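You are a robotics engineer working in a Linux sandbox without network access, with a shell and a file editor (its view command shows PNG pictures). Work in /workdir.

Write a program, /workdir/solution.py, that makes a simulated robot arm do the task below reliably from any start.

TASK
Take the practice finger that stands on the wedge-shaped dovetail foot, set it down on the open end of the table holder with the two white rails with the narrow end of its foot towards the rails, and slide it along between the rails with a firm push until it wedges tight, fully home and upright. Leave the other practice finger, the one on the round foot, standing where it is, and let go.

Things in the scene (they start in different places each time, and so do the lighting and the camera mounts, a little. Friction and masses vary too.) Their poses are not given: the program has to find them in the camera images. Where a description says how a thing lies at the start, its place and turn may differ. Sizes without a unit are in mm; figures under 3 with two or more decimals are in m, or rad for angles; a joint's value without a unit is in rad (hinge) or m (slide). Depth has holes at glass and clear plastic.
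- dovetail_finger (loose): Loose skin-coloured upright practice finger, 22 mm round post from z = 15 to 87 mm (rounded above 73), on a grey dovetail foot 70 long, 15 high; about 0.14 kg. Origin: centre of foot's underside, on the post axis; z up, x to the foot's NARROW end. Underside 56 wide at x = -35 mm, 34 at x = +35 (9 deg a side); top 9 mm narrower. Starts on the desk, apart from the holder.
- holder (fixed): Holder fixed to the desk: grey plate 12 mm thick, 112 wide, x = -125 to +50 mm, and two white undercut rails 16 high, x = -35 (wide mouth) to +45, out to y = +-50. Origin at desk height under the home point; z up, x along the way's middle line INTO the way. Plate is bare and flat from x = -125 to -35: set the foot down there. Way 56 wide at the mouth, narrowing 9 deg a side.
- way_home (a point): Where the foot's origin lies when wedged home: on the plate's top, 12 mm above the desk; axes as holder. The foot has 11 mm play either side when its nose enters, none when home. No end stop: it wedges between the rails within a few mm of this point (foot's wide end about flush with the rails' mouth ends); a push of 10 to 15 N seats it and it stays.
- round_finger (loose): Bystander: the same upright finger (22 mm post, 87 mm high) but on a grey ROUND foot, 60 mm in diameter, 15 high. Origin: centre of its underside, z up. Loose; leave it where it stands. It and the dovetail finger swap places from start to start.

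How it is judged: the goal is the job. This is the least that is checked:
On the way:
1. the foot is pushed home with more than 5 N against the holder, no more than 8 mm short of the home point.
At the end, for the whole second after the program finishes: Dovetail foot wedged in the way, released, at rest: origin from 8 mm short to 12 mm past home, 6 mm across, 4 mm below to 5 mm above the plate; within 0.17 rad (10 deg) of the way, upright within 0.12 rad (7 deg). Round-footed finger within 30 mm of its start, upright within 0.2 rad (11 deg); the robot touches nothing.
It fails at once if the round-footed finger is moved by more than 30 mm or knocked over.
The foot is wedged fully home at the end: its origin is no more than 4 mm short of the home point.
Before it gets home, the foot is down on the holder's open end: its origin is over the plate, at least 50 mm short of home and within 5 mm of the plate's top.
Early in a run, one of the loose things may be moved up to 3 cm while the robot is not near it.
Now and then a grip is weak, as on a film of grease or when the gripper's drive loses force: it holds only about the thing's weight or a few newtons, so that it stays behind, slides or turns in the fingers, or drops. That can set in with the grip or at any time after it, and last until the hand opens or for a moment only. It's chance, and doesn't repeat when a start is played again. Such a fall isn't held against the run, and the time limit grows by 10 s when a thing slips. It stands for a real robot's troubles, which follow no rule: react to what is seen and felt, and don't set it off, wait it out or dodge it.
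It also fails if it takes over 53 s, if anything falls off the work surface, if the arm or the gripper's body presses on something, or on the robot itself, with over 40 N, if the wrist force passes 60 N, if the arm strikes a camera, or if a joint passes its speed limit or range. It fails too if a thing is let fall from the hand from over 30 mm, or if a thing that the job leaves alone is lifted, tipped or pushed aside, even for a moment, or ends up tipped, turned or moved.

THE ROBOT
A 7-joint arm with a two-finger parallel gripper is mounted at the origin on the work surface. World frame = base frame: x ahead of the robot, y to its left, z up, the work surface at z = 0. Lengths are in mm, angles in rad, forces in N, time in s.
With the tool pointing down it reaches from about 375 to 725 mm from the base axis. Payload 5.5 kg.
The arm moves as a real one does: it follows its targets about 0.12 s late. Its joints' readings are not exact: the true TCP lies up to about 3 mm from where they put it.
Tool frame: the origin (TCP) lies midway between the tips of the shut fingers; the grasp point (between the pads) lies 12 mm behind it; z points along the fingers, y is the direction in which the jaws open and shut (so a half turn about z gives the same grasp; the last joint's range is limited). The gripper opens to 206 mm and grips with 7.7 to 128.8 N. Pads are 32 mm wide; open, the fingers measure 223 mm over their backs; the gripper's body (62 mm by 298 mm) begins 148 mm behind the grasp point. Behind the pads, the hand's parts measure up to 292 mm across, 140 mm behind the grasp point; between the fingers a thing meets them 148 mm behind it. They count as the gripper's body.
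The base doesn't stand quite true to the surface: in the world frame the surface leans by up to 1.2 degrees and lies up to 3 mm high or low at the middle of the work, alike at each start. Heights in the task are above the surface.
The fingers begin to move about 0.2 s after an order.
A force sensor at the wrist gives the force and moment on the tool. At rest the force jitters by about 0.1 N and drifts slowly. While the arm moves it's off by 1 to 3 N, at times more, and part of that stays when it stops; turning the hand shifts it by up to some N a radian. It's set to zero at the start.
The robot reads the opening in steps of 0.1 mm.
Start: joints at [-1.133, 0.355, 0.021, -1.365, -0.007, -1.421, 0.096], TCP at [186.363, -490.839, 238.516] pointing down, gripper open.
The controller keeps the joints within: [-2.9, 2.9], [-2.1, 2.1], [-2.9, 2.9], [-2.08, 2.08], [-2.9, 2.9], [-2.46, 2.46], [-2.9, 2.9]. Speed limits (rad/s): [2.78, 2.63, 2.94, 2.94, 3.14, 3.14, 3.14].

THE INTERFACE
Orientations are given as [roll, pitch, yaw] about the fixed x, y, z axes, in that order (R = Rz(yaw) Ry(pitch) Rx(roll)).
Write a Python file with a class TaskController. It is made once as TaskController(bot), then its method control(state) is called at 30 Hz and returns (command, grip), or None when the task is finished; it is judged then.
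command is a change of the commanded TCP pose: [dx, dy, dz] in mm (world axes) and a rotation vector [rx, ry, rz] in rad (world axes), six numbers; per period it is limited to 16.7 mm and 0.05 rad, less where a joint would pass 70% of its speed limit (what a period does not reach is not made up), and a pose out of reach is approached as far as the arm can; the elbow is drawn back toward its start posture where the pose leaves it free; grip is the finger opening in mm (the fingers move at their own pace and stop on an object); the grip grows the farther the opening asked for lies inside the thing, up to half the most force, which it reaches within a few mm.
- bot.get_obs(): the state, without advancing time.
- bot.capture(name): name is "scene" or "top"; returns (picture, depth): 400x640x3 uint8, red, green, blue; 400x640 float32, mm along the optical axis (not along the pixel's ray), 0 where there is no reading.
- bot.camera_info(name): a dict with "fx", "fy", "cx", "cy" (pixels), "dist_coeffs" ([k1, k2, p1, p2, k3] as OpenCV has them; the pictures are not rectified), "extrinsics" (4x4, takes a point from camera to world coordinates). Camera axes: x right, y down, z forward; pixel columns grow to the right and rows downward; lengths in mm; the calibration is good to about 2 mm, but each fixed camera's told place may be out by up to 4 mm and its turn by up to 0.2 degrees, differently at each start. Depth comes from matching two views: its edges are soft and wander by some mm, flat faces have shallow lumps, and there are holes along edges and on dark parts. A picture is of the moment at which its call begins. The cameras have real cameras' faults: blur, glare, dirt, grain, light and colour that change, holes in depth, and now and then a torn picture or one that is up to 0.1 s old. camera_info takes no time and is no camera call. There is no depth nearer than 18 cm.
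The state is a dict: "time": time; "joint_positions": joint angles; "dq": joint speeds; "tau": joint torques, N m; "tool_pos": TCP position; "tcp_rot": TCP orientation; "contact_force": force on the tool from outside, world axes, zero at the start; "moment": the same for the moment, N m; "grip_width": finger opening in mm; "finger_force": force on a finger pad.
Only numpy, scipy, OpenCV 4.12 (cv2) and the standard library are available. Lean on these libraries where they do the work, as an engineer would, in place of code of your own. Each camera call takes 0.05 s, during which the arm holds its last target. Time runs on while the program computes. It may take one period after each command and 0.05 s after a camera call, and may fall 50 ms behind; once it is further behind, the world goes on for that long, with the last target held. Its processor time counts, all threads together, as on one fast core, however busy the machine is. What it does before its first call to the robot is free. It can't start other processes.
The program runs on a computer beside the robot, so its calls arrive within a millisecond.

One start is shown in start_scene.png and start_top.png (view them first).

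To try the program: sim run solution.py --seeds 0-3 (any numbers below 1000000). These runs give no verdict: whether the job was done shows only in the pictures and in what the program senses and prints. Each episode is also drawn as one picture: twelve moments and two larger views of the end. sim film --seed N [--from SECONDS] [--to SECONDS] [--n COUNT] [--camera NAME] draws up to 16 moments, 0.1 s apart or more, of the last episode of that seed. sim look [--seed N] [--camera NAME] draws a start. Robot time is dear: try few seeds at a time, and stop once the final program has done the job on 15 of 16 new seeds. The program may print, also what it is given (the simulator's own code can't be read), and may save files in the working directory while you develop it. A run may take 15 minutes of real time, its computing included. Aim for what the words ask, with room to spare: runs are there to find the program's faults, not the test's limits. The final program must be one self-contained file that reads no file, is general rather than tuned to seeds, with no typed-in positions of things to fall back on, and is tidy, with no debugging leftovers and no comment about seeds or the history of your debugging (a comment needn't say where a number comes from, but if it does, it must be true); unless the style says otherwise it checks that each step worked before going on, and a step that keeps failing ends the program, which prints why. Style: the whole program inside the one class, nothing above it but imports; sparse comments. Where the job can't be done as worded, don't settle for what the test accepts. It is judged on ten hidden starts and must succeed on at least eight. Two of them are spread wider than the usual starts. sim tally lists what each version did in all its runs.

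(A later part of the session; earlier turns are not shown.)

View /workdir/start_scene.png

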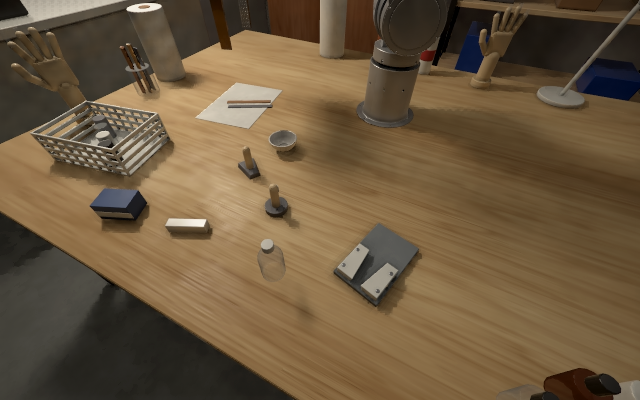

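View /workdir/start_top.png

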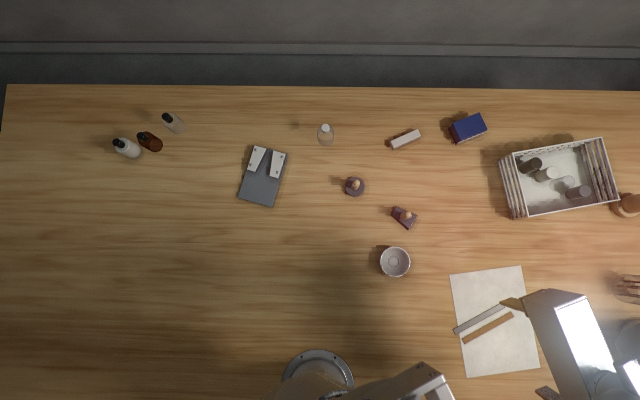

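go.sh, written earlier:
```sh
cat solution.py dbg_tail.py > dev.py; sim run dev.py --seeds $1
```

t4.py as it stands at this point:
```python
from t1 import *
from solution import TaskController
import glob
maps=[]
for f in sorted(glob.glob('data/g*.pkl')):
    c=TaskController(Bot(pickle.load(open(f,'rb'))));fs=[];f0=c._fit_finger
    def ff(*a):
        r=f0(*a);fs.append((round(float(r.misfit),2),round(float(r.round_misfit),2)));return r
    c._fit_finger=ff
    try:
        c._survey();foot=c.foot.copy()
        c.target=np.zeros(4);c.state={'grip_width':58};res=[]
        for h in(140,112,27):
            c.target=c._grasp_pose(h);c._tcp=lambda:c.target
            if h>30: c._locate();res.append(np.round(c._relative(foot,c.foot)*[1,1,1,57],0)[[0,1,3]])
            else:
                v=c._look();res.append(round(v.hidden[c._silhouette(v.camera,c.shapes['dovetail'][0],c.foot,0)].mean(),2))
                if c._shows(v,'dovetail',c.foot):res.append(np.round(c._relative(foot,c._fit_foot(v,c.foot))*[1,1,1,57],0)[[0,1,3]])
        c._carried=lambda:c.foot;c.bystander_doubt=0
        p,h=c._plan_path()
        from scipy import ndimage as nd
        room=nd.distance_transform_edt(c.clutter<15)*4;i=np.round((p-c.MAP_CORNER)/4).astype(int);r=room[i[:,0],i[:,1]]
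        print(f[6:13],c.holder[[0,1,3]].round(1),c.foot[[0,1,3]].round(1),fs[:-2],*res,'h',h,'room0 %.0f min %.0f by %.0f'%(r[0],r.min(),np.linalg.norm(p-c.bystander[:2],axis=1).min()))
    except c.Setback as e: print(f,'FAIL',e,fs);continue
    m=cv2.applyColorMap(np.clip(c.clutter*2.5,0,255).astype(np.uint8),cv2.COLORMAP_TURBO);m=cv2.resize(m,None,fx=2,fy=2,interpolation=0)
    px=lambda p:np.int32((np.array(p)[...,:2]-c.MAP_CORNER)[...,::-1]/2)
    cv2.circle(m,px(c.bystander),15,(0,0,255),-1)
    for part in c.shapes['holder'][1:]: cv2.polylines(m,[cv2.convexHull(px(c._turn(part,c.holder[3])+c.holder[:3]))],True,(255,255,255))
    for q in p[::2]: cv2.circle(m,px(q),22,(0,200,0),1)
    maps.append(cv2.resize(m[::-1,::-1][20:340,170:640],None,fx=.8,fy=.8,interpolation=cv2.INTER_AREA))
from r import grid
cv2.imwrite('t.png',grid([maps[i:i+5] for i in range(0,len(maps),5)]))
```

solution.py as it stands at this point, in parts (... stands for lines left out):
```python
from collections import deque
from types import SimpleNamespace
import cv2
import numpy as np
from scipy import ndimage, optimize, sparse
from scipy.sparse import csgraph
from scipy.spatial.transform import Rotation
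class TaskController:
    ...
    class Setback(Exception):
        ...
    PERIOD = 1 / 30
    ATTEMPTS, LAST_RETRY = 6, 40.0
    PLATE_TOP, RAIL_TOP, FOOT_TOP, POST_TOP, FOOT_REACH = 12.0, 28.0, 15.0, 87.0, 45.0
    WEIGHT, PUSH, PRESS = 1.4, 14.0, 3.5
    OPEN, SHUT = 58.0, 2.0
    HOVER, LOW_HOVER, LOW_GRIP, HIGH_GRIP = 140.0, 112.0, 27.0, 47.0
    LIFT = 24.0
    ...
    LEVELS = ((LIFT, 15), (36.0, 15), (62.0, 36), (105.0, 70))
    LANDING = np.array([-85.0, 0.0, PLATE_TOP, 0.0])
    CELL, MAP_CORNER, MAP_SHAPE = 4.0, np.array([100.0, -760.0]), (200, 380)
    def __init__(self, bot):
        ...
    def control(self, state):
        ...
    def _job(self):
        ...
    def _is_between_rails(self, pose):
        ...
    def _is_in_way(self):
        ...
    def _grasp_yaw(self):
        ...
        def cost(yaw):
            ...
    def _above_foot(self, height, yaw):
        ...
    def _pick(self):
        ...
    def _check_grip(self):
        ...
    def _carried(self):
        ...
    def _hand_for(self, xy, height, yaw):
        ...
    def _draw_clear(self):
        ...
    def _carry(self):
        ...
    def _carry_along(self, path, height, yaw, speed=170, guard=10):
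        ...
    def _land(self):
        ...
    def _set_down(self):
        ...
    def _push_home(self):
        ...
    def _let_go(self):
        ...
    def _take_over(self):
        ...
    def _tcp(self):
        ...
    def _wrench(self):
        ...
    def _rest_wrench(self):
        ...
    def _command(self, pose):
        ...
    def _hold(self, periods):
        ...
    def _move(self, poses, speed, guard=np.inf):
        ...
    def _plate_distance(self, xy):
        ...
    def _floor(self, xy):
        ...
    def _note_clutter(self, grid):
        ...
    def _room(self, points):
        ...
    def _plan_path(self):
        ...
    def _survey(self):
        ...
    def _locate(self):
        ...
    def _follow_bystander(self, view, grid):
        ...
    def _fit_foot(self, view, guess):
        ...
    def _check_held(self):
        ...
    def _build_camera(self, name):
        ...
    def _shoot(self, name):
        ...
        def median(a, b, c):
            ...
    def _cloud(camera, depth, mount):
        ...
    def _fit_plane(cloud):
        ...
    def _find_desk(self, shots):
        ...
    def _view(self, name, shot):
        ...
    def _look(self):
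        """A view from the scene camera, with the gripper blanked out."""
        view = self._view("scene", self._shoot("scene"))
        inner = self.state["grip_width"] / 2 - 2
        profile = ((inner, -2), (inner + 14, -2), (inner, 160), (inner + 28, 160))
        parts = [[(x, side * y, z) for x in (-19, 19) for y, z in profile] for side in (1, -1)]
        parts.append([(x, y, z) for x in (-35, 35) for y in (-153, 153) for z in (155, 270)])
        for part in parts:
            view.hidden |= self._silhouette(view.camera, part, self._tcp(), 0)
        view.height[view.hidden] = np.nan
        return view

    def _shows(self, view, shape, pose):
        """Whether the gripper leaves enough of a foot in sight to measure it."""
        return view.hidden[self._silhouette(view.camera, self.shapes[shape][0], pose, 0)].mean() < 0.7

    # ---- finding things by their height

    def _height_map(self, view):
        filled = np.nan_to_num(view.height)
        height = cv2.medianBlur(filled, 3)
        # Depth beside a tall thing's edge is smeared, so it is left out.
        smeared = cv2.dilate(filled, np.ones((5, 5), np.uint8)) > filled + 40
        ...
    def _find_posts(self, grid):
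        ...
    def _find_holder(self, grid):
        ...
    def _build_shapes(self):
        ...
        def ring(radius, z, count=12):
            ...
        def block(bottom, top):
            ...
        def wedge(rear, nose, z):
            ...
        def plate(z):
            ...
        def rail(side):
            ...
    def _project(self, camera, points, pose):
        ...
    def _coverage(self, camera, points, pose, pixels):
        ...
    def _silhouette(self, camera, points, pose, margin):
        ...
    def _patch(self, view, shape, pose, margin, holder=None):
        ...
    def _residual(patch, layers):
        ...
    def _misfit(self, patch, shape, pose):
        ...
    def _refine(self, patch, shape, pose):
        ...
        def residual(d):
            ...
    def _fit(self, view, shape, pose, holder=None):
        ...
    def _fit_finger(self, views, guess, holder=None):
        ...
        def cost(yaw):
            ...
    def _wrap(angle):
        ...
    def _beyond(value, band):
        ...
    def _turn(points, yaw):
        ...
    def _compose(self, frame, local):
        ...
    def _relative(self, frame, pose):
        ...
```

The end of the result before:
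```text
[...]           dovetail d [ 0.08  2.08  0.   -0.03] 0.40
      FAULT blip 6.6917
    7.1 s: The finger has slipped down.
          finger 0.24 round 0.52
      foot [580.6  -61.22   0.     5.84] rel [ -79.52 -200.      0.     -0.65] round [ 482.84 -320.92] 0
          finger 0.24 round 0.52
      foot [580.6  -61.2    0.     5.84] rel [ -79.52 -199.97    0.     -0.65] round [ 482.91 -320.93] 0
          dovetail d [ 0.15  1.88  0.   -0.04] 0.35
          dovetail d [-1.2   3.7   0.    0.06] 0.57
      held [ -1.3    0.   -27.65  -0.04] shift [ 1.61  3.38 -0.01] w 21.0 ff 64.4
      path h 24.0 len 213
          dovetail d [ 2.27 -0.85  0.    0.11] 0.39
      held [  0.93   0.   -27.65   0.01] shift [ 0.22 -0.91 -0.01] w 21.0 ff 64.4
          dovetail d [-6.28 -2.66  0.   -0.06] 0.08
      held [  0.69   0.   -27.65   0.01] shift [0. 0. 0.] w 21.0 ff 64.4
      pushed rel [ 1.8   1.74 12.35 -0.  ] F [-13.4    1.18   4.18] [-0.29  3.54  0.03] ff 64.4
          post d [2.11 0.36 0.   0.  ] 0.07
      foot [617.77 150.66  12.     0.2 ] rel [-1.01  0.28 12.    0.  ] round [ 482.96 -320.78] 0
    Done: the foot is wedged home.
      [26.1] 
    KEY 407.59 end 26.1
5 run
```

```bash
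cd /workdir; sed -n 1,470p solution.py; awk 'length>120{print FILENAME": "FNR}' solution.py; wc -l solution.py
```

```text
from collections import deque
from types import SimpleNamespace

import cv2
import numpy as np
from scipy import ndimage, optimize, sparse
from scipy.sparse import csgraph
from scipy.spatial.transform import Rotation


class TaskController:
    """Picks up the dovetail finger, carries it low to the holder and wedges it home.

    Poses are (x, y, z, yaw) in a frame that lies in the desk's surface. Units: mm, rad, N, s.
    """

    class Setback(Exception):
        """A step did not work; the finger is let go of, found again and regripped."""

    PERIOD = 1 / 30
    ATTEMPTS, LAST_RETRY = 6, 40.0
    PLATE_TOP, RAIL_TOP, FOOT_TOP, POST_TOP, FOOT_REACH = 12.0, 28.0, 15.0, 87.0, 45.0
    WEIGHT, PUSH, PRESS = 1.4, 14.0, 3.5
    OPEN, SHUT = 58.0, 2.0
    HOVER, LOW_HOVER, LOW_GRIP, HIGH_GRIP = 140.0, 112.0, 27.0, 47.0
    LIFT = 24.0
    # Carrying heights, each with the mapped height it may pass over: depth reads thin rims too low.
    LEVELS = ((LIFT, 15), (36.0, 15), (62.0, 36), (105.0, 70))
    LANDING = np.array([-85.0, 0.0, PLATE_TOP, 0.0])
    CELL, MAP_CORNER, MAP_SHAPE = 4.0, np.array([100.0, -760.0]), (200, 380)

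    def __init__(self, bot):
        cv2.setNumThreads(1)
        self.bot = bot
        self.shapes = self._build_shapes()
        self.cells = self.MAP_CORNER + self.CELL * np.dstack(np.indices(self.MAP_SHAPE))
        self.cameras = {name: self._build_camera(name) for name in ("top", "scene")}
        self.grip = self.OPEN
        self.held = None
        self.plan = self._job()

    def control(self, state):
        self.state = state
        return next(self.plan, None)

    # ---- the job

    def _job(self):
        for _ in range(self.ATTEMPTS):
            try:
                self._survey()
                break
            except self.Setback as setback:
                print(setback)
                yield np.zeros(6), self.grip
        else:
            print("Stopped: the holder and the two fingers were not found.")
            return
        self._take_over()
        yield from self._move(self._above_foot(self.HOVER, self._grasp_yaw()), 450)
        pushed, shortfall = False, np.inf
        for attempts_left in range(self.ATTEMPTS, -1, -1):
            try:
                self._locate()
                if pushed and self._is_between_rails(self.foot):
                    before, shortfall = shortfall, -self._relative(self.holder, self.foot)[0]
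                    if shortfall < 3:
                        print("Done: the foot is wedged home.")
                        return
                    if shortfall < 6 and (before - shortfall < 1.5 or self.state["time"] > self.LAST_RETRY):
                        print(f"Stopped: the foot is tight, but looks {shortfall:.1f} mm short of home.")
                        return
                if attempts_left:
                    pushed = False
                    yield from self._pick()
                    if not self._is_in_way():
                        yield from self._carry()
                        yield from self._land()
                    yield from self._push_home()
                    pushed = True
            except self.Setback as setback:
                print(f"{self.state['time']:.1f} s: {setback}")
            yield from self._let_go()
        print(f"Stopped: the foot was not seen home after {self.ATTEMPTS} attempts.")

    def _is_between_rails(self, pose):
        x, y = self._relative(self.holder, pose)[:2]
        return -55 < x < 20 and abs(y) < 20

    def _is_in_way(self):
        x, y, _, yaw = self._relative(self.holder, self.foot)
        return self._is_between_rails(self.foot) or (-100 < x < 0 and abs(y) < 6 and abs(yaw) < 0.12)

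    def _grasp_yaw(self):
        """Jaws across the foot if the last joint and the neighbours allow: the round post takes any angle."""
        bearing = np.arctan2(self.foot[1], self.foot[0])
        backs = [(x, side * (self.OPEN / 2 + 11)) for x in (-16, 0, 16) for side in (1, -1)]

        def cost(yaw):
            room = self._room(self.foot[:2] + self._turn(backs, yaw)).min()
            return abs(self._wrap(yaw - self.foot[3])) + 0.1 * abs(yaw - self.target[3]) + 0.2 * max(18 - room, 0)

        turns = self._wrap(self.foot[3] - bearing + np.linspace(-1.6, 1.6, 33))
        return min(bearing + turns[abs(turns) < 2.5], key=cost)

    def _above_foot(self, height, yaw):
        return np.r_[self.foot[:2], self.foot[2] + height, yaw]

    def _pick(self):
        for _ in range(4):
            yaw = self._grasp_yaw()
            if np.linalg.norm(self.foot[:2] - self.target[:2]) > 40:
                yield from self._move(self._above_foot(self.HOVER, yaw), 250)
            yield from self._move(self._above_foot(self.LOW_HOVER, yaw), 150)
            self._locate()
            if np.linalg.norm(self.foot[:2] - self.target[:2]) < 4:
                break
        else:
            raise self.Setback("The finger is not seen at rest under the hand.")
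        height = self.LOW_GRIP if self._room(self.foot[None, :2])[0] > 32 else self.HIGH_GRIP
        if not (yield from self._move(self._above_foot(height, yaw), 120, guard=9)):
            raise self.Setback("The hand met something on its way down.")
        view = self._look()
        if not self._is_between_rails(self.foot) and self._shows(view, "dovetail", self.foot):
            self.foot = self._fit_foot(view, self.foot)
            if np.linalg.norm(self.foot[:2] - self.target[:2]) > 4:
                yield from self._move(self._above_foot(height, yaw), 60, guard=9)
        self.zero = yield from self._rest_wrench()
        self.zero[2] -= self.WEIGHT
        for self.grip in np.linspace(self.OPEN, self.SHUT, 16):
            yield from self._hold(1)
        yield from self._hold(6)
        self.held = self._relative(self._tcp(), self.foot) * (1, 0, 1, 1)
        self._check_grip()

    def _check_grip(self):
        if not 19.5 < self.state["grip_width"] < 25:
            raise self.Setback("The post is not squarely between the fingers.")
        if self.state["finger_force"] < 25:
            raise self.Setback("The grip has gone weak.")

    def _carried(self):
        return self._compose(self._tcp(), self.held)

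    def _hand_for(self, xy, height, yaw):
        """The hand's pose, at its given yaw, that brings the foot to a place."""
        return np.r_[xy, height, yaw] - self._turn(self.held * (1, 1, 1, 0), yaw)

    def _draw_clear(self):
        """Slides the foot out from under the rails or a neighbour's rim, so that it can be lifted."""
        here = self._carried()[:2]
        if self.foot[2]:
            x, y = self._relative(self.holder, self.foot)[:2]
            place = self._compose(self.holder, np.array([min(x, self.LANDING[0]), y, 0, 0]))[:2]
        else:
            angles = np.linspace(0, 2 * np.pi, 24, endpoint=False)
            steps = np.vstack([reach * np.c_[np.cos(angles), np.sin(angles)] for reach in range(0, 55, 5)])
            steps = steps[self._plate_distance(here + steps) >= min(self._plate_distance(here), self.FOOT_REACH + 5)]
            gain = np.minimum(self._room(here + steps), self.FOOT_REACH + 15) - 0.5 * np.linalg.norm(steps, axis=1)
            place = here + steps[gain.argmax()]
        if np.linalg.norm(place - here) > 4:
            yield from self._carry_along([place], self.foot[2] + 2, self.target[3], speed=40, guard=30)

    def _carry(self):
        yield from self._draw_clear()
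        yield from self._carry_along([self._carried()[:2]], self.LIFT, self.target[3], speed=60, guard=30)
        yield from self._check_held()
        path, height = self._plan_path()
        if height > self.LIFT:
            yield from self._carry_along(path[:1], height, self.target[3])
        # The last look against the desk, where the foot shows best, is taken just short of the plate.
        near = np.argmax(self._plate_distance(path) < self.FOOT_REACH + 15)
        for leg in (path[:near + 1], path[near:]):
            bearing = np.arctan2(leg[-1, 1], leg[-1, 0])
            yaw = bearing + np.clip(self._wrap(self.holder[3] - self.held[3] - bearing), -2.6, 2.6)
            yield from self._carry_along(leg, height, yaw)
            yield from self._check_held()

    def _carry_along(self, path, height, yaw, speed=170, guard=10):
        yaws = np.linspace(self.target[3], yaw, len(path) + 1)[1:]
        poses = [self._hand_for(xy, height, turn) for xy, turn in zip(path, yaws)]
        if not (yield from self._move(poses, speed, guard)):
            raise self.Setback("The foot met something while it was carried.")

    def _land(self):
        goal = self._compose(self.holder, self.LANDING)
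        yaw = self.target[3] + self._wrap(goal[3] - self.held[3] - self.target[3])
        yield from self._carry_along([goal[:2]], self.PLATE_TOP + 5, yaw, speed=50)
        self.zero = yield from self._rest_wrench()
        if not (yield from self._set_down()):
            raise self.Setback("The plate was not felt under the foot.")
        yield from self._hold(5)

    def _set_down(self):
        """Lowers the foot until it is felt to stand; False if it never is."""
        foot = self._carried()
        floor = self.target - (0, 0, foot[2] - self._floor(foot[:2]), 0)
        # The arm is very stiff downwards, so the last stretch is a crawl.
        for gap, speed, guard in ((26, 40, 6), (5, 12, 5), (-5, 4, self.PRESS)):
            if self.target[2] > floor[2] + gap + 3 and not (yield from self._move(floor + (0, 0, gap, 0), speed, guard)):
                return True
        return False

    def _push_home(self):
        """Slides the foot along the way, yielding to the rails sideways and in yaw, until the push is firm."""
        lowest = self.target[2] - 4
        firm = 0
        for _ in range(int(9 / self.PERIOD)):
            wrench = self._wrench() - self.zero
            along, across, up = self._turn(wrench[:3], -self.holder[3])
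            x = self._relative(self.holder, self._carried())[0]
            firm = firm + 1 if -along > self.PUSH - 2 and abs(wrench[5]) < 0.25 else 0
            if firm > 15:
                return
            if x > 11:
                raise self.Setback("The fingers slid along the post in the push.")
            self._check_grip()
            cruise = np.interp(x, (-45, -12), (45, 13))
            speed = [np.clip(0.8 * (self.PUSH + along), -8, 13) * cruise / 13,
                     np.clip(0.6 * self._beyond(across, 0.7), -10, 10),
                     np.clip(0.3 * (up - self.PRESS), -3, 3),
                     np.clip(0.25 * self._beyond(wrench[5], 0.03), -0.15, 0.15)]
            pose = self.target + self._turn(speed, self.holder[3]) * self.PERIOD
            pose[2] = max(pose[2], lowest)
            yield self._command(pose)
        raise self.Setback("The push did not become firm.")

    def _let_go(self):
        if self.held is not None:
            foot = self._carried()
            self.foot = np.r_[foot[:2], self._floor(foot[:2]), foot[3]]
            if foot[2] > self.foot[2] + 4 and self.state["grip_width"] > 6:
                yield from self._set_down()
            self.held, self.grip = None, self.OPEN
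            yield from self._hold(15)
        # A hand that is up already goes higher, in case it was in the camera's way.
        height = np.clip(self.target[2] + 40, self.foot[2] + self.HOVER, 240)
        yield from self._move(np.r_[self.target[:2], height, self.target[3]], 180)

    # ---- moving and feeling

    def _take_over(self):
        self.sent = np.array(self.state["tool_pos"]), Rotation.from_euler("xyz", self.state["tcp_rot"])
        self.target = np.array([0, 0, 0, self.state["tcp_rot"][2]])
        self.target = self._tcp()

    def _tcp(self):
        position = self.desk_turn.inv().apply(self.state["tool_pos"] - self.desk_origin)
        yaw = self.target[3] + self._wrap(self.state["tcp_rot"][2] - self.target[3])
        return np.r_[position, yaw]

    def _wrench(self):
        return np.r_[self.state["contact_force"], self.state["moment"]]

    def _rest_wrench(self):
        readings = []
        for _ in range(4):
            yield from self._hold(1)
            readings.append(self._wrench())
        return np.mean(readings, axis=0)

    def _command(self, pose):
        position = self.desk_turn.apply(pose[:3]) + self.desk_origin
        turn = self.desk_turn * Rotation.from_euler("xyz", (np.pi, 0, pose[3]))
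        change = np.r_[position - self.sent[0], (turn * self.sent[1].inv()).as_rotvec()]
        self.sent, self.target = (position, turn), np.array(pose)
        return change, float(self.grip)

    def _hold(self, periods):
        for _ in range(periods):
            yield self._command(self.target)

    def _move(self, poses, speed, guard=np.inf):
        """Follows the poses smoothly. Stops and returns False if the force changes by more than guard."""
        poses = np.vstack([self.target, poses])
        legs = np.diff(poses, axis=0)
        times = np.maximum(np.linalg.norm(legs[:, :3], axis=1) / speed, abs(legs[:, 3]) / 1.3)
        times = np.r_[0, np.cumsum(times + 1e-6)]
        ramp = np.hanning(int(np.interp(speed, (10, 150), (5, 17))))[1:-1]
        rate = np.convolve(np.ones(int(times[-1] / self.PERIOD) + 1), ramp)
        clock = np.cumsum(np.r_[rate, np.zeros(6)]) * times[-1] / rate.sum()
        # The sensor drifts as the hand turns, so only a quick change counts.
        recent = deque([self._wrench()[:3]], maxlen=14)
        for now in clock:
            yield self._command(np.array([np.interp(now, times, column) for column in poses.T]))
            recent.append(self._wrench()[:3])
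            change = recent[-1] - recent[0]
            if np.linalg.norm(change) > guard:
                yield self._command(self._tcp() + np.r_[0.3 * change / np.linalg.norm(change), 0])
                return False
        return True

    # ---- planning the carry

    def _plate_distance(self, xy):
        local = self._turn(xy - self.holder[:2], -self.holder[3])
        return np.linalg.norm(np.maximum(abs(local + (37.5, 0)) - (87.5, 56), 0), axis=-1)

    def _floor(self, xy):
        return self.PLATE_TOP if self._plate_distance(xy) == 0 else 0.0

    def _note_clutter(self, grid):
        """Adds to the map what is neither the holder nor one of the two fingers."""
        x, y = np.moveaxis(self._turn(self.cells - self.foot[:2], -self.foot[3]), -1, 0)
        known = (abs(x) < 47) & (abs(y) < 36 - 0.158 * x) | (self._plate_distance(self.cells) < 12)
        known |= np.linalg.norm(self.cells - self.bystander[:2], axis=-1) < 42
        grid = ndimage.grey_opening(np.where(known, 0, grid), size=2)
        # A clear bottle shows only its cap.
        grid = np.maximum(grid, ndimage.maximum_filter(np.where(grid > 100, grid, 0), size=11))
        self.clutter = np.maximum(self.clutter, grid)
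        self.to_clutter = ndimage.distance_transform_edt(self.clutter < self.LEVELS[0][1]) * self.CELL

    def _room(self, points):
        """How far each point is from the nearest thing that must be left alone."""
        to_clutter = ndimage.map_coordinates(self.to_clutter, ((points - self.MAP_CORNER) / self.CELL).T, order=1)
        return np.minimum(to_clutter, np.linalg.norm(points - self.bystander[:2], axis=1) - 25)

    def _plan_path(self):
        """The lowest roomy way to the landing place: a finger that slips then stays upright."""
        start, goal = self._carried()[:2], self._compose(self.holder, self.LANDING)[:2]
        cells = self.cells[::2, ::2]
        ends = [np.linalg.norm(cells - xy, axis=-1).argmin() for xy in (start, goal)]
        nodes = np.arange(cells[..., 0].size).reshape(cells.shape[:2])
        radius = np.linalg.norm(cells, axis=-1)
        away = np.linalg.norm(cells - self.bystander[:2], axis=-1)
        local = self._turn(cells - self.holder[:2], -self.holder[3])
        to_rails = np.linalg.norm(np.maximum(abs(local - (5, 0)) - (40, 50), 0), axis=-1)
        for height, passable in self.LEVELS:
            room = ndimage.distance_transform_edt(self.clutter < passable)[::2, ::2] * self.CELL
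            if height < self.POST_TOP:
                room = np.minimum(room, away - self.bystander_doubt - (25 if height < 30 else 13))
            if height < self.RAIL_TOP + 8:
                room = np.minimum(room, 2 * to_rails - 42)
            cost = 1 + (np.maximum(95 - room, 0) / 20) ** 4 + (np.maximum(abs(radius - 550) - 165, 0) / 10) ** 2
            steps = [(i, j) for i in range(3) for j in range(-2, 3) if np.gcd(i, j) == 1 and (i, j) > (0, 0)]
            tails = np.tile(nodes[:-2, 2:-2].ravel(), len(steps))
            heads = tails + np.repeat([i * nodes.shape[1] + j for i, j in steps], len(tails) // len(steps))
            lengths = np.repeat(np.hypot(*np.transpose(steps)), len(tails) // len(steps))
            graph = sparse.csr_matrix((lengths * (cost.flat[tails] + cost.flat[heads]), (tails, heads)),
                                      shape=(nodes.size, nodes.size))
            _, previous = csgraph.dijkstra(graph, directed=False, indices=ends[1], return_predecessors=True)
            route = [ends[0]]
            while previous[route[-1]] >= 0:
                route.append(previous[route[-1]])
            if room.flat[route[:-1]].min(initial=np.inf) > self.FOOT_REACH + 7:
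                path = np.vstack([start, cells.reshape(-1, 2)[route[1:-1]], goal])
                path[1:-1] = ndimage.gaussian_filter1d(path, 1.0, axis=0, mode="nearest")[1:-1]
                return path, height
        raise self.Setback("There is no free way to the holder.")

    # ---- looking

    def _survey(self):
        shots = {name: self._shoot(name) for name in self.cameras}
        self._find_desk(shots)
        views = [self._view(name, shot) for name, shot in shots.items()]
        grid = np.maximum(*[self._height_map(view) for view in views])
        holder = self._find_holder(grid)
        holders = [self._fit(view, "holder", holder)[0] for view in views]
        if np.linalg.norm(self._relative(*holders) * (1, 1, 1, 150)) > 18:
            raise self.Setback("The cameras disagree about the holder.")
        # From here on the scene camera works alone, so it is shifted to the two cameras' mean.
        shift = (holders[0] - holders[1])[:3] / 2
        self.holder = np.mean(holders, axis=0)
        fingers = [self._fit_finger(views, np.r_[xy, 0, 0]) for xy in self._find_posts(grid)]
        fingers = sorted(fingers, key=lambda f: min(f.round_misfit, f.misfit))[:2]
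        fingers.sort(key=lambda f: f.misfit / f.round_misfit)
        if len(fingers) < 2 or fingers[0].misfit > 0.9 * fingers[0].round_misfit:
            raise self.Setback("The two fingers could not be told apart.")
        self.foot, self.bystander = fingers[0].pose, fingers[1].round_pose
        self.bystander_doubt = 25
        self.clutter = np.zeros(self.MAP_SHAPE)
        self._note_clutter(grid)
        scene = self.cameras["scene"]
        scene.mount[:3, 3] += shift
        scene.plane[2] -= scene.plane[:2] @ shift[:2]

    def _locate(self):
        """Finds the dovetail finger afresh, with the hand open above it."""
        view = self._look()
        grid = self._height_map(view)
        posts = self._follow_bystander(view, grid)
        fits = []
        for xy in sorted(posts, key=lambda xy: np.linalg.norm(xy - self.foot[:2]))[:1] + [self.foot[:2]]:
            guess = np.r_[xy, self._floor(xy), self.holder[3]]
            if self._is_between_rails(guess):
                # The rails hide the foot's sides here, but they also set its yaw.
                fits.append(self._fit(view, "post", guess, self.holder))
            else:
                finger = self._fit_finger([view], guess, self.holder)
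                fits.append((finger.pose, finger.misfit if finger.misfit < finger.round_misfit else 1))
            if fits[-1][1] < 0.25:
                break
        pose, misfit = min(fits, key=lambda fit: fit[1])
        if misfit > 0.55:
            raise self.Setback("The dovetail finger is not seen standing.")
        self.foot = pose
        if not pose[2]:
            self._note_clutter(grid)

    def _follow_bystander(self, view, grid):
        """Updates the round finger's place if it is in sight, and returns the other posts."""
        others = []
        for xy in self._find_posts(grid):
            moved = np.linalg.norm(xy - self.bystander[:2])
            if moved > min(45, np.linalg.norm(xy - self.foot[:2])):
                others.append(xy)
            elif self._shows(view, "round", np.r_[xy, 0, 0]):
                pose, misfit = self._fit(view, "round", np.r_[xy, 0, 0], self.holder)
                if misfit < 0.5:
                    self.bystander, self.bystander_doubt = pose, 0
        return others

    def _fit_foot(self, view, guess):
        pose, misfit = self._fit(view, "dovetail", guess, self.holder)
        if misfit > 0.7:
            raise self.Setback("The foot is not seen where it should be.")
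        return pose

    def _check_held(self):
        """Measures how the finger hangs in the hand."""
        yield from self._hold(4)
        self._check_grip()
        view = self._look()
        self._follow_bystander(view, self._height_map(view))
        hand, foot = self._tcp(), self._carried()
        if not self._shows(view, "dovetail", foot):
            return
        over_plate = self._plate_distance(foot[:2]) < self.FOOT_REACH
        heights = view.height[np.linalg.norm(view.xy - foot[:2], axis=-1) < self.FOOT_REACH - 3]
        heights = heights[(heights > 7 + over_plate * self.PLATE_TOP) & (heights < hand[2])]
        counts = ndimage.gaussian_filter1d(np.bincount(np.int32(heights + 0.5), minlength=1).astype(float), 2.0)
        sunk = foot[2] - max(counts.argmax() - self.FOOT_TOP, 0)
        if sunk > 6:
            self.held[2] -= sunk
            raise self.Setback("The finger has slipped down.")
        self.held[2] -= max(sunk - 3, 0)
        change = self._relative(hand, self._fit_foot(view, self._carried())) - self.held
        change[3] = self._wrap(change[3])
        change = self._beyond(change, np.array((6, 6, 0, 0.14) if over_plate else (0, 0, 0, 0.06)))
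        # The jaws centre the post, so an offset across them is the arm's error against the camera.
        error = self._turn((0, change[1], 0, 0), hand[3])
        self.desk_origin = self.desk_origin - self.desk_turn.apply(error[:3])
        self.target = self.target + error
        self.held += change * (1, 0, 0, 1)
        if abs(self.held[0]) > 12:
            raise self.Setback("The post is at the edge of the pads.")

    # ---- cameras

    def _build_camera(self, name):
        info = self.bot.camera_info(name)
        matrix = np.array([[info["fx"], 0, info["cx"]], [0, info["fy"], info["cy"]], [0, 0, 1]])
        pixels = np.dstack(np.meshgrid(np.arange(640.0), np.arange(400.0))).reshape(-1, 1, 2)
        flat = cv2.undistortPoints(pixels, matrix, np.asarray(info["dist_coeffs"])).reshape(400, 640, 2)
        rays = np.dstack([flat, np.ones((400, 640))]).astype(np.float32)
        return SimpleNamespace(focal=info["fx"], centre=matrix[:2, 2], rays=rays,
                               extrinsics=np.array(info["extrinsics"]))

    def _shoot(self, name):
        """The median of three frames, which drops a torn or stale one."""
        def median(a, b, c):
            return np.maximum(np.minimum(a, b), np.minimum(np.maximum(a, b), c))

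        pictures, depths = zip(*[self.bot.capture(name) for _ in range(3)])
        return median(*pictures), median(*depths)

    @staticmethod
    def _cloud(camera, depth, mount):
        return cv2.transform(camera.rays * depth[..., None], mount[:3])
solution.py: 200
722 solution.py
```

```bash
cd /workdir; python3 - <<'E'
s=open('solution.py').read()
def rep(a,b):
    global s
    assert s.count(a)==1,a
    s=s.replace(a,b)
def between(a,b,new):
    global s
    i=s.index(a);j=s.index(b,i);s=s[:i]+new+s[j:]
between("    WEIGHT, PUSH","    # Carrying heights",'''    WEIGHT, PUSH, PRESS = 1.4, 14.0, 3.5
    OPEN, SHUT = 58.0, 2.0
    # Heights of the fingertips above the foot's underside.
    HOVER, LOW_HOVER, LOW_GRIP, HIGH_GRIP = 140.0, 112.0, 27.0, 47.0
    LIFT = 24.0
''')
rep('print("Done: the foot is wedged home.")','print(f"Done: the foot is wedged home, seen at {-shortfall:+.1f} mm.")')
rep('''        for self.grip in np.linspace(self.OPEN, self.SHUT, 16):
''','''        for opening in np.linspace(self.OPEN, self.SHUT, 16):
            self.grip = opening
''')
rep('''        self.zero[2] -= self.WEIGHT
''','''        self.zero[2] -= self.WEIGHT  # as the sensor would read with the finger hanging free
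''')
rep('''            if self.target[2] > floor[2] + gap + 3 and not (yield from self._move(floor + (0, 0, gap, 0), speed, guard)):
''','''            stop = floor + (0, 0, gap, 0)
            if self.target[2] > stop[2] + 3 and not (yield from self._move(stop, speed, guard)):
''')
rep('''                return False
        return True
''','''                return False
        if self._lag() > 10:
            yield from self._hold(12)
            if self._lag() > 6:
                # What the arm could not reach is not made up, so go on from where it is.
                self._take_over()
        return True

    def _lag(self):
        return np.linalg.norm((self._tcp() - self.target) * (1, 1, 1, 100))
''')
rep("self.target = np.array([0, 0, 0, self.state[\"tcp_rot\"][2]])\n        self.target = self._tcp()","self.target = self._tcp()")
rep("        self.held = None\n        self.plan","        self.held = None\n        self.target = np.zeros(4)\n        self.plan")
between('    def _plan_path(self)','    # ---- looking','''    def _plan_path(self):
        """The lowest roomy way to the landing place, so that a finger that slips has little way to fall."""
        start, goal = self._carried()[:2], self._compose(self.holder, self.LANDING)[:2]
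        cells = self.cells[::2, ::2]
        ends = [np.linalg.norm(cells - xy, axis=-1).argmin() for xy in (start, goal)]
        beyond_reach = np.maximum(abs(np.linalg.norm(cells, axis=-1) - 550) - 165, 0)
        to_bystander = np.linalg.norm(cells - self.bystander[:2], axis=-1) - self.bystander_doubt
        local = self._turn(cells - self.holder[:2], -self.holder[3])
        to_rails = np.linalg.norm(np.maximum(abs(local - (5, 0)) - (40, 50), 0), axis=-1)
        for height, passable in self.LEVELS:
            room = ndimage.distance_transform_edt(self.clutter < passable)[::2, ::2] * self.CELL
            if height < self.POST_TOP:
                room = np.minimum(room, to_bystander - (25 if height == self.LIFT else 13))
            if height < self.RAIL_TOP:
                # The rails are fixed and well known, so they need a narrower berth.
                room = np.minimum(room, 2 * to_rails - 42)
            route = self._cheapest_route(1 + (np.maximum(95 - room, 0) / 20) ** 4 + (beyond_reach / 10) ** 2, *ends)
            if room.flat[route[:-1]].min(initial=np.inf) > self.FOOT_REACH + 7:
                path = np.vstack([start, cells.reshape(-1, 2)[route[1:-1]], goal])
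                path[1:-1] = ndimage.gaussian_filter1d(path, 1.0, axis=0, mode="nearest")[1:-1]
                return path, height
        raise self.Setback("There is no free way to the holder.")

    @staticmethod
    def _cheapest_route(cost, start, goal):
        inner = np.arange(cost.size).reshape(cost.shape)[:-2, 2:-2].ravel()
        steps = np.array([(0, 1), (1, -2), (1, -1), (1, 0), (1, 1), (1, 2), (2, -1), (2, 1)])
        tails = np.tile(inner, len(steps))
        heads = tails + np.repeat(steps @ (cost.shape[1], 1), len(inner))
        weights = np.repeat(np.hypot(*steps.T), len(inner)) * (cost.flat[tails] + cost.flat[heads])
        graph = sparse.csr_matrix((weights, (tails, heads)), shape=(cost.size, cost.size))
        _, previous = csgraph.dijkstra(graph, directed=False, indices=goal, return_predecessors=True)
        route = [start]
        while previous[route[-1]] >= 0:
            route.append(previous[route[-1]])
        return route

''')
rep('''        grid = self._height_map(view)
        posts = self._follow_bystander(view, grid)
        fits = []
        for xy in sorted(posts,''','''        fits = []
        for xy in sorted(view.posts,''')
rep('''        if not pose[2]:
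            self._note_clutter(grid)''','''        if not pose[2]:
            self._note_clutter(view.grid)''')
rep("def _follow_bystander(self, view, grid)","def _follow_bystander(self, view)")
rep('''        for xy in self._find_posts(grid):
            moved''','''        for xy in self._find_posts(view.grid):
            moved''')
rep("        self._follow_bystander(view, self._height_map(view))\n","")
rep('"""A view from the scene camera, with the gripper blanked out."""','"""A view from the scene camera, with the gripper and the round finger blanked out."""')
rep('''        view.height[view.hidden] = np.nan
        return view
''','''        view.height[view.hidden] = np.nan
        view.grid = self._height_map(view)
        view.posts = self._follow_bystander(view)
        for part in self.shapes["round"]:
            view.hidden |= self._silhouette(view.camera, part, self.bystander, 0)
        return view
''')
between('        """Whether the gripper leaves','    # ---- finding things','''        """Whether enough of a foot is in sight, and has depth, to be measured."""
        return np.isnan(view.height[self._silhouette(view.camera, self.shapes[shape][0], pose, 0)]).mean() < 0.75

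''')
open('solution.py','w').write(s)
E
awk 'length>120{print FILENAME": "FNR}' solution.py; OMP_NUM_THREADS=1 OPENBLAS_NUM_THREADS=1 python3 - <<'E'
s=open('t4.py').read().replace("c._grasp_pose(h)","c._above_foot(h,c._grasp_yaw())")
exec(s.replace("print(f[6:13],c.holder[[0,1,3]].round(1),c.foot[[0,1,3]].round(1),fs[:-2],","print("))
E
sim run solution.py --seeds 200-207
```

```text
[0. 1. 1.] [0. 1. 1.] 0.35 [-0.  1. -0.] h 24.0 room0 166 min 92 by 108
[-1.  1. -0.] [-1.  1.  0.] 0.41 [-0.  2.  2.] h 24.0 room0 99 min 76 by 82
[-1. -3.  1.] [-1. -3.  1.] 0.36 [-1. -3.  1.] h 24.0 room0 137 min 67 by 89
[-0. -0. -1.] [-0. -0. -1.] 0.33 [ 0. -0. -0.] h 24.0 room0 122 min 122 by 176
[-1.  1.  0.] [-1.  1.  0.] 0.12 [-1.  1.  1.] h 24.0 room0 172 min 172 by 229
[0. 1. 0.] [0. 1. 0.] 0.0 [ 0.  1. -0.] h 24.0 room0 119 min 119 by 327
[-1.  1.  0.] [-1.  1.  0.] 0.28 [-1.  1. -0.] h 24.0 room0 130 min 130 by 114
[-1. -0.  1.] [-1. -0.  1.] 0.0 [-1. -0.  1.] h 24.0 room0 113 min 113 by 109
[-0. -1.  0.] [-0. -1.  0.] 0.41 [-0. -1.  1.] h 62.0 room0 44 min 41 by 97
[-0.  0. -1.] [-0.  0. -1.] 0.17 [-1.  1. -1.] h 24.0 room0 100 min 70 by 96
[-0. -0.  0.] [-0. -0.  0.] 0.95 h 24.0 room0 156 min 156 by 222
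[ 1.  1. -0.] [ 1.  1. -0.] 0.06 [ 1.  1. -0.] h 24.0 room0 152 min 79 by 103
[-1.  0. -1.] [-1.  0. -1.] 0.54 [-1.  1. -2.] h 24.0 room0 190 min 190 by 364
[-0. -1.  0.] [-0. -1.  0.] 0.03 [-0. -1. -0.] h 24.0 room0 116 min 87 by 101
[0. 1. 0.] [0. 1. 0.] 0.57 [ 1.  1. -0.] h 24.0 room0 136 min 85 by 152
[1. 1. 1.] [1. 1. 0.] 0.61 [ 1.  1. -0.] h 24.0 room0 85 min 85 by 110
[ 0. -0.  0.] [ 0. -0.  0.] 0.18 [ 1. -0.  1.] h 24.0 room0 120 min 120 by 129
[-0.  1.  0.] [-0.  1.  0.] 0.21 [-1.  1.  2.] h 24.0 room0 124 min 124 by 260
[1. 0. 0.] [1. 0. 0.] 0.0 [0. 0. 0.] h 24.0 room0 122 min 122 by 148
[ 0. -0.  0.] [ 0. -0. -0.] 0.42 [-0. -1. -2.] h 24.0 room0 181 min 88 by 106
[ 1. -1.  0.] [ 1. -1.  0.] 0.08 [ 1. -1. -1.] h 24.0 room0 76 min 76 by 102
[-1.  0. -0.] [-1.  0. -0.] 0.28 [-1.  0.  0.] h 24.0 room0 121 min 88 by 138
[-0.  0.  0.] [-0.  0.  0.] 0.69 [-0. -0.  0.] h 24.0 room0 161 min 161 by 323
[ 0.  0. -0.] [ 0.  0. -0.] 0.02 [ 0.  0. -0.] h 24.0 room0 108 min 108 by 221
[-1. -0.  0.] [-1. -0.  0.] 0.49 [-1.  1.  1.] h 24.0 room0 152 min 88 by 110
[ 0.  0. -0.] [ 0.  0. -0.] 0.05 [ 1.  0. -1.] h 24.0 room0 130 min 130 by 314
[-0. -0. -1.] [-0. -0. -1.] 0.18 [-0. -0. -1.] h 24.0 room0 76 min 76 by 167
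[-0. -0. -0.] [-0. -0. -0.] 0.44 [-0. -0.  1.] h 24.0 room0 80 min 80 by 111
[-1.  0.  0.] [-1.  0.  0.] 0.43 [-1.  0.  1.] h 24.0 room0 75 min 75 by 225
[ 0. -0.  1.] [ 0. -0.  1.] 0.1 [ 0. -0.  0.] h 24.0 room0 71 min 71 by 162
seed 200: ran (21.45 s, 0.27 s of it while the program computed)
  peaks (forces smoothed over 0.04 s; joint_speed as a share of its limit): {'wrist_N': 16.31, 'joint_speed': 0.24}
  printed:
    Done: the foot is wedged home, seen at -1.0 mm.
seed 201: ran (23.47 s, 0.38 s of it while the program computed)
  peaks (forces smoothed over 0.04 s; joint_speed as a share of its limit): {'wrist_N': 14.88, 'joint_speed': 0.62}
  printed:
    Done: the foot is wedged home, seen at -0.1 mm.
seed 202: ran (22.51 s, 0.26 s of it while the program computed)
  peaks (forces smoothed over 0.04 s; joint_speed as a share of its limit): {'wrist_N': 13.49, 'joint_speed': 0.22}
  printed:
    Done: the foot is wedged home, seen at -2.2 mm.
seed 203: ran (22.57 s, 1.88 s of it while the program computed)
  peaks (forces smoothed over 0.04 s; joint_speed as a share of its limit): {'wrist_N': 3.6, 'joint_speed': 0.63}
  printed:
    3.8 s: The dovetail finger is not seen standing.
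    8.7 s: The post is not squarely between the fingers.
    10.5 s: The dovetail finger is not seen standing.
    14.1 s: The dovetail finger is not seen standing.
    16.5 s: The dovetail finger is not seen standing.
    19.0 s: The dovetail finger is not seen standing.
    Stopped: the foot was not seen home after 6 attempts.
seed 204: ran (21.24 s, 0.29 s of it while the program computed)
  peaks (forces smoothed over 0.04 s; joint_speed as a share of its limit): {'wrist_N': 15.92, 'joint_speed': 0.42}
  printed:
    Done: the foot is wedged home, seen at -2.3 mm.
seed 205: ran (30.27 s, 0.28 s of it while the program computed)
  peaks (forces smoothed over 0.04 s; joint_speed as a share of its limit): {'wrist_N': 22.12, 'joint_speed': 0.37}
  printed:
    Done: the foot is wedged home, seen at -2.8 mm.
seed 206: ran (43.22 s, 0.27 s of it while the program computed)
  peaks (forces smoothed over 0.04 s; joint_speed as a share of its limit): {'wrist_N': 14.37, 'joint_speed': 0.44}
  printed:
    8.0 s: The grip has gone weak.
    17.4 s: The grip has gone weak.
    Done: the foot is wedged home, seen at -0.6 mm.
seed 207: ran (22.89 s, 0.24 s of it while the program computed)
  peaks (forces smoothed over 0.04 s; joint_speed as a share of its limit): {'wrist_N': 13.45, 'joint_speed': 0.22}
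  printed:
    Done: the foot is wedged home, seen at -2.4 mm.
seed 200 drawn, picture: /workdir/pics/film_89_200.png
seed 201 drawn, picture: /workdir/pics/film_89_201.png
seed 202 drawn, picture: /workdir/pics/film_89_202.png
seed 203 drawn, picture: /workdir/pics/film_89_203.png
seed 204 drawn, picture: /workdir/pics/film_89_204.png
seed 205 drawn, picture: /workdir/pics/film_89_205.png
seed 206 drawn, picture: /workdir/pics/film_89_206.png
seed 207 drawn, picture: /workdir/pics/film_89_207.png
8 run
```

View /workdir/pics/film_89_203.png

```bash
cd /workdir; sh go.sh 203
```

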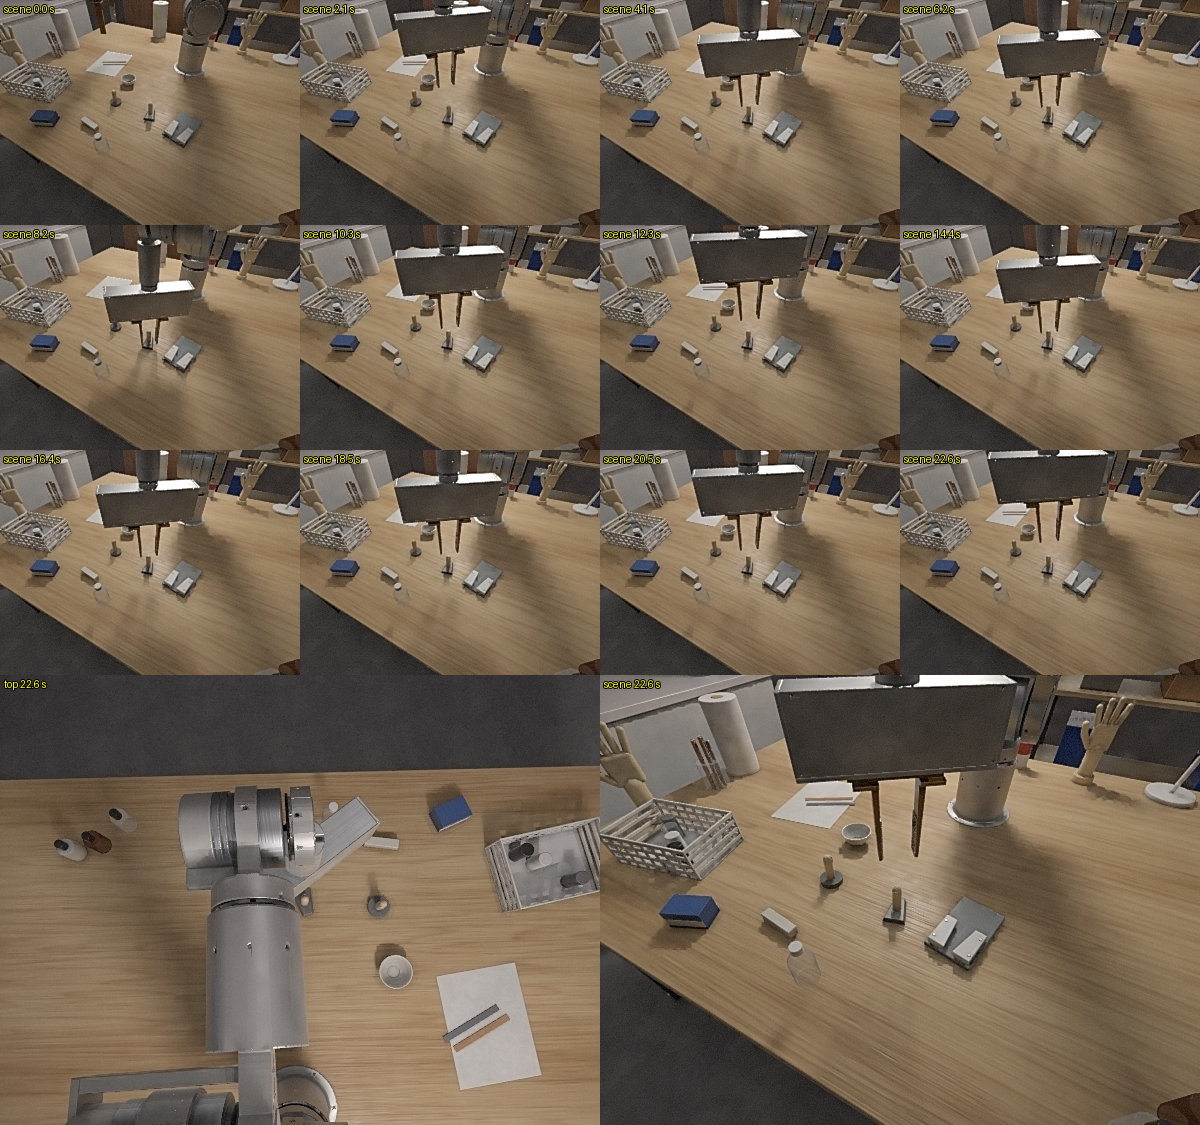

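```text
seed 203: stopped at 0.15 s: the program stopped with an error, or used up its computing time (0.15 s)
  peaks (forces smoothed over 0.04 s; joint_speed as a share of its limit): {'wrist_N': 0.02, 'joint_speed': 0.0}
  printed:
    Traceback (most recent call last):
      File "/workdir/dev.py", line 756, in control
        if hasattr(s,'target'): s.log.append((ph,np.r_[st['time'],s._tcp(),s.target,s._wrench(),st['grip_width'],st['finger_force'],st['joint_positions']]))
                                                                  ~~~~~~^^
      File "/workdir/dev.py", line 251, in _tcp
        position = self.desk_turn.inv().apply(self.state["tool_pos"] - self.desk_origin)
                   ^^^^^^^^^^^^^^
    AttributeError: 'TaskController' object has no attribute 'desk_turn'
    Traceback (most recent call last):
      File "/workdir/dev.py", line 749, in control
        try: r=super().control(st)
               ~~~~~~~~~~~~~~~^^^^
      File "/workdir/dev.py", line 46, in control
        return next(self.plan, None)
      File "/workdir/dev.py", line 53, in _job
        self._survey()
        ~~~~~~~~~~~~^^
      File "/workdir/dev.py", line 769, in _survey
        super()._survey(); print('  holder',s.holder,'foot',s.foot,'round',s.bystander[:2])
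        ~~~~~~~~~~~~~~~^^
      File "/workdir/dev.py", line 369, in _survey
        shots = {name: self._shoot(name) for name in self.cameras}
                       ~~~~~~~~~~~^^^^^^
      File "/workdir/dev.py", line 766, in _shoot
        s.views.append(dict(name=name,shot=shot,who=who,t=s.state['time'],tcp=s._tcp() if hasattr(s,'target') else None,**{k:np.copy(getattr(s,k,None)) for k in('held','foot','bystander')},width=s.state['grip_width']))
                                                                              ~~~~~~^^
      File "/workdir/dev.py", line 251, in _tcp
        position = self.desk_turn.inv().apply(self.state["tool_pos"] - self.desk_origin)
                   ^^^^^^^^^^^^^^
    AttributeError: 'TaskController' object has no attribute 'desk_turn'
1 run
```

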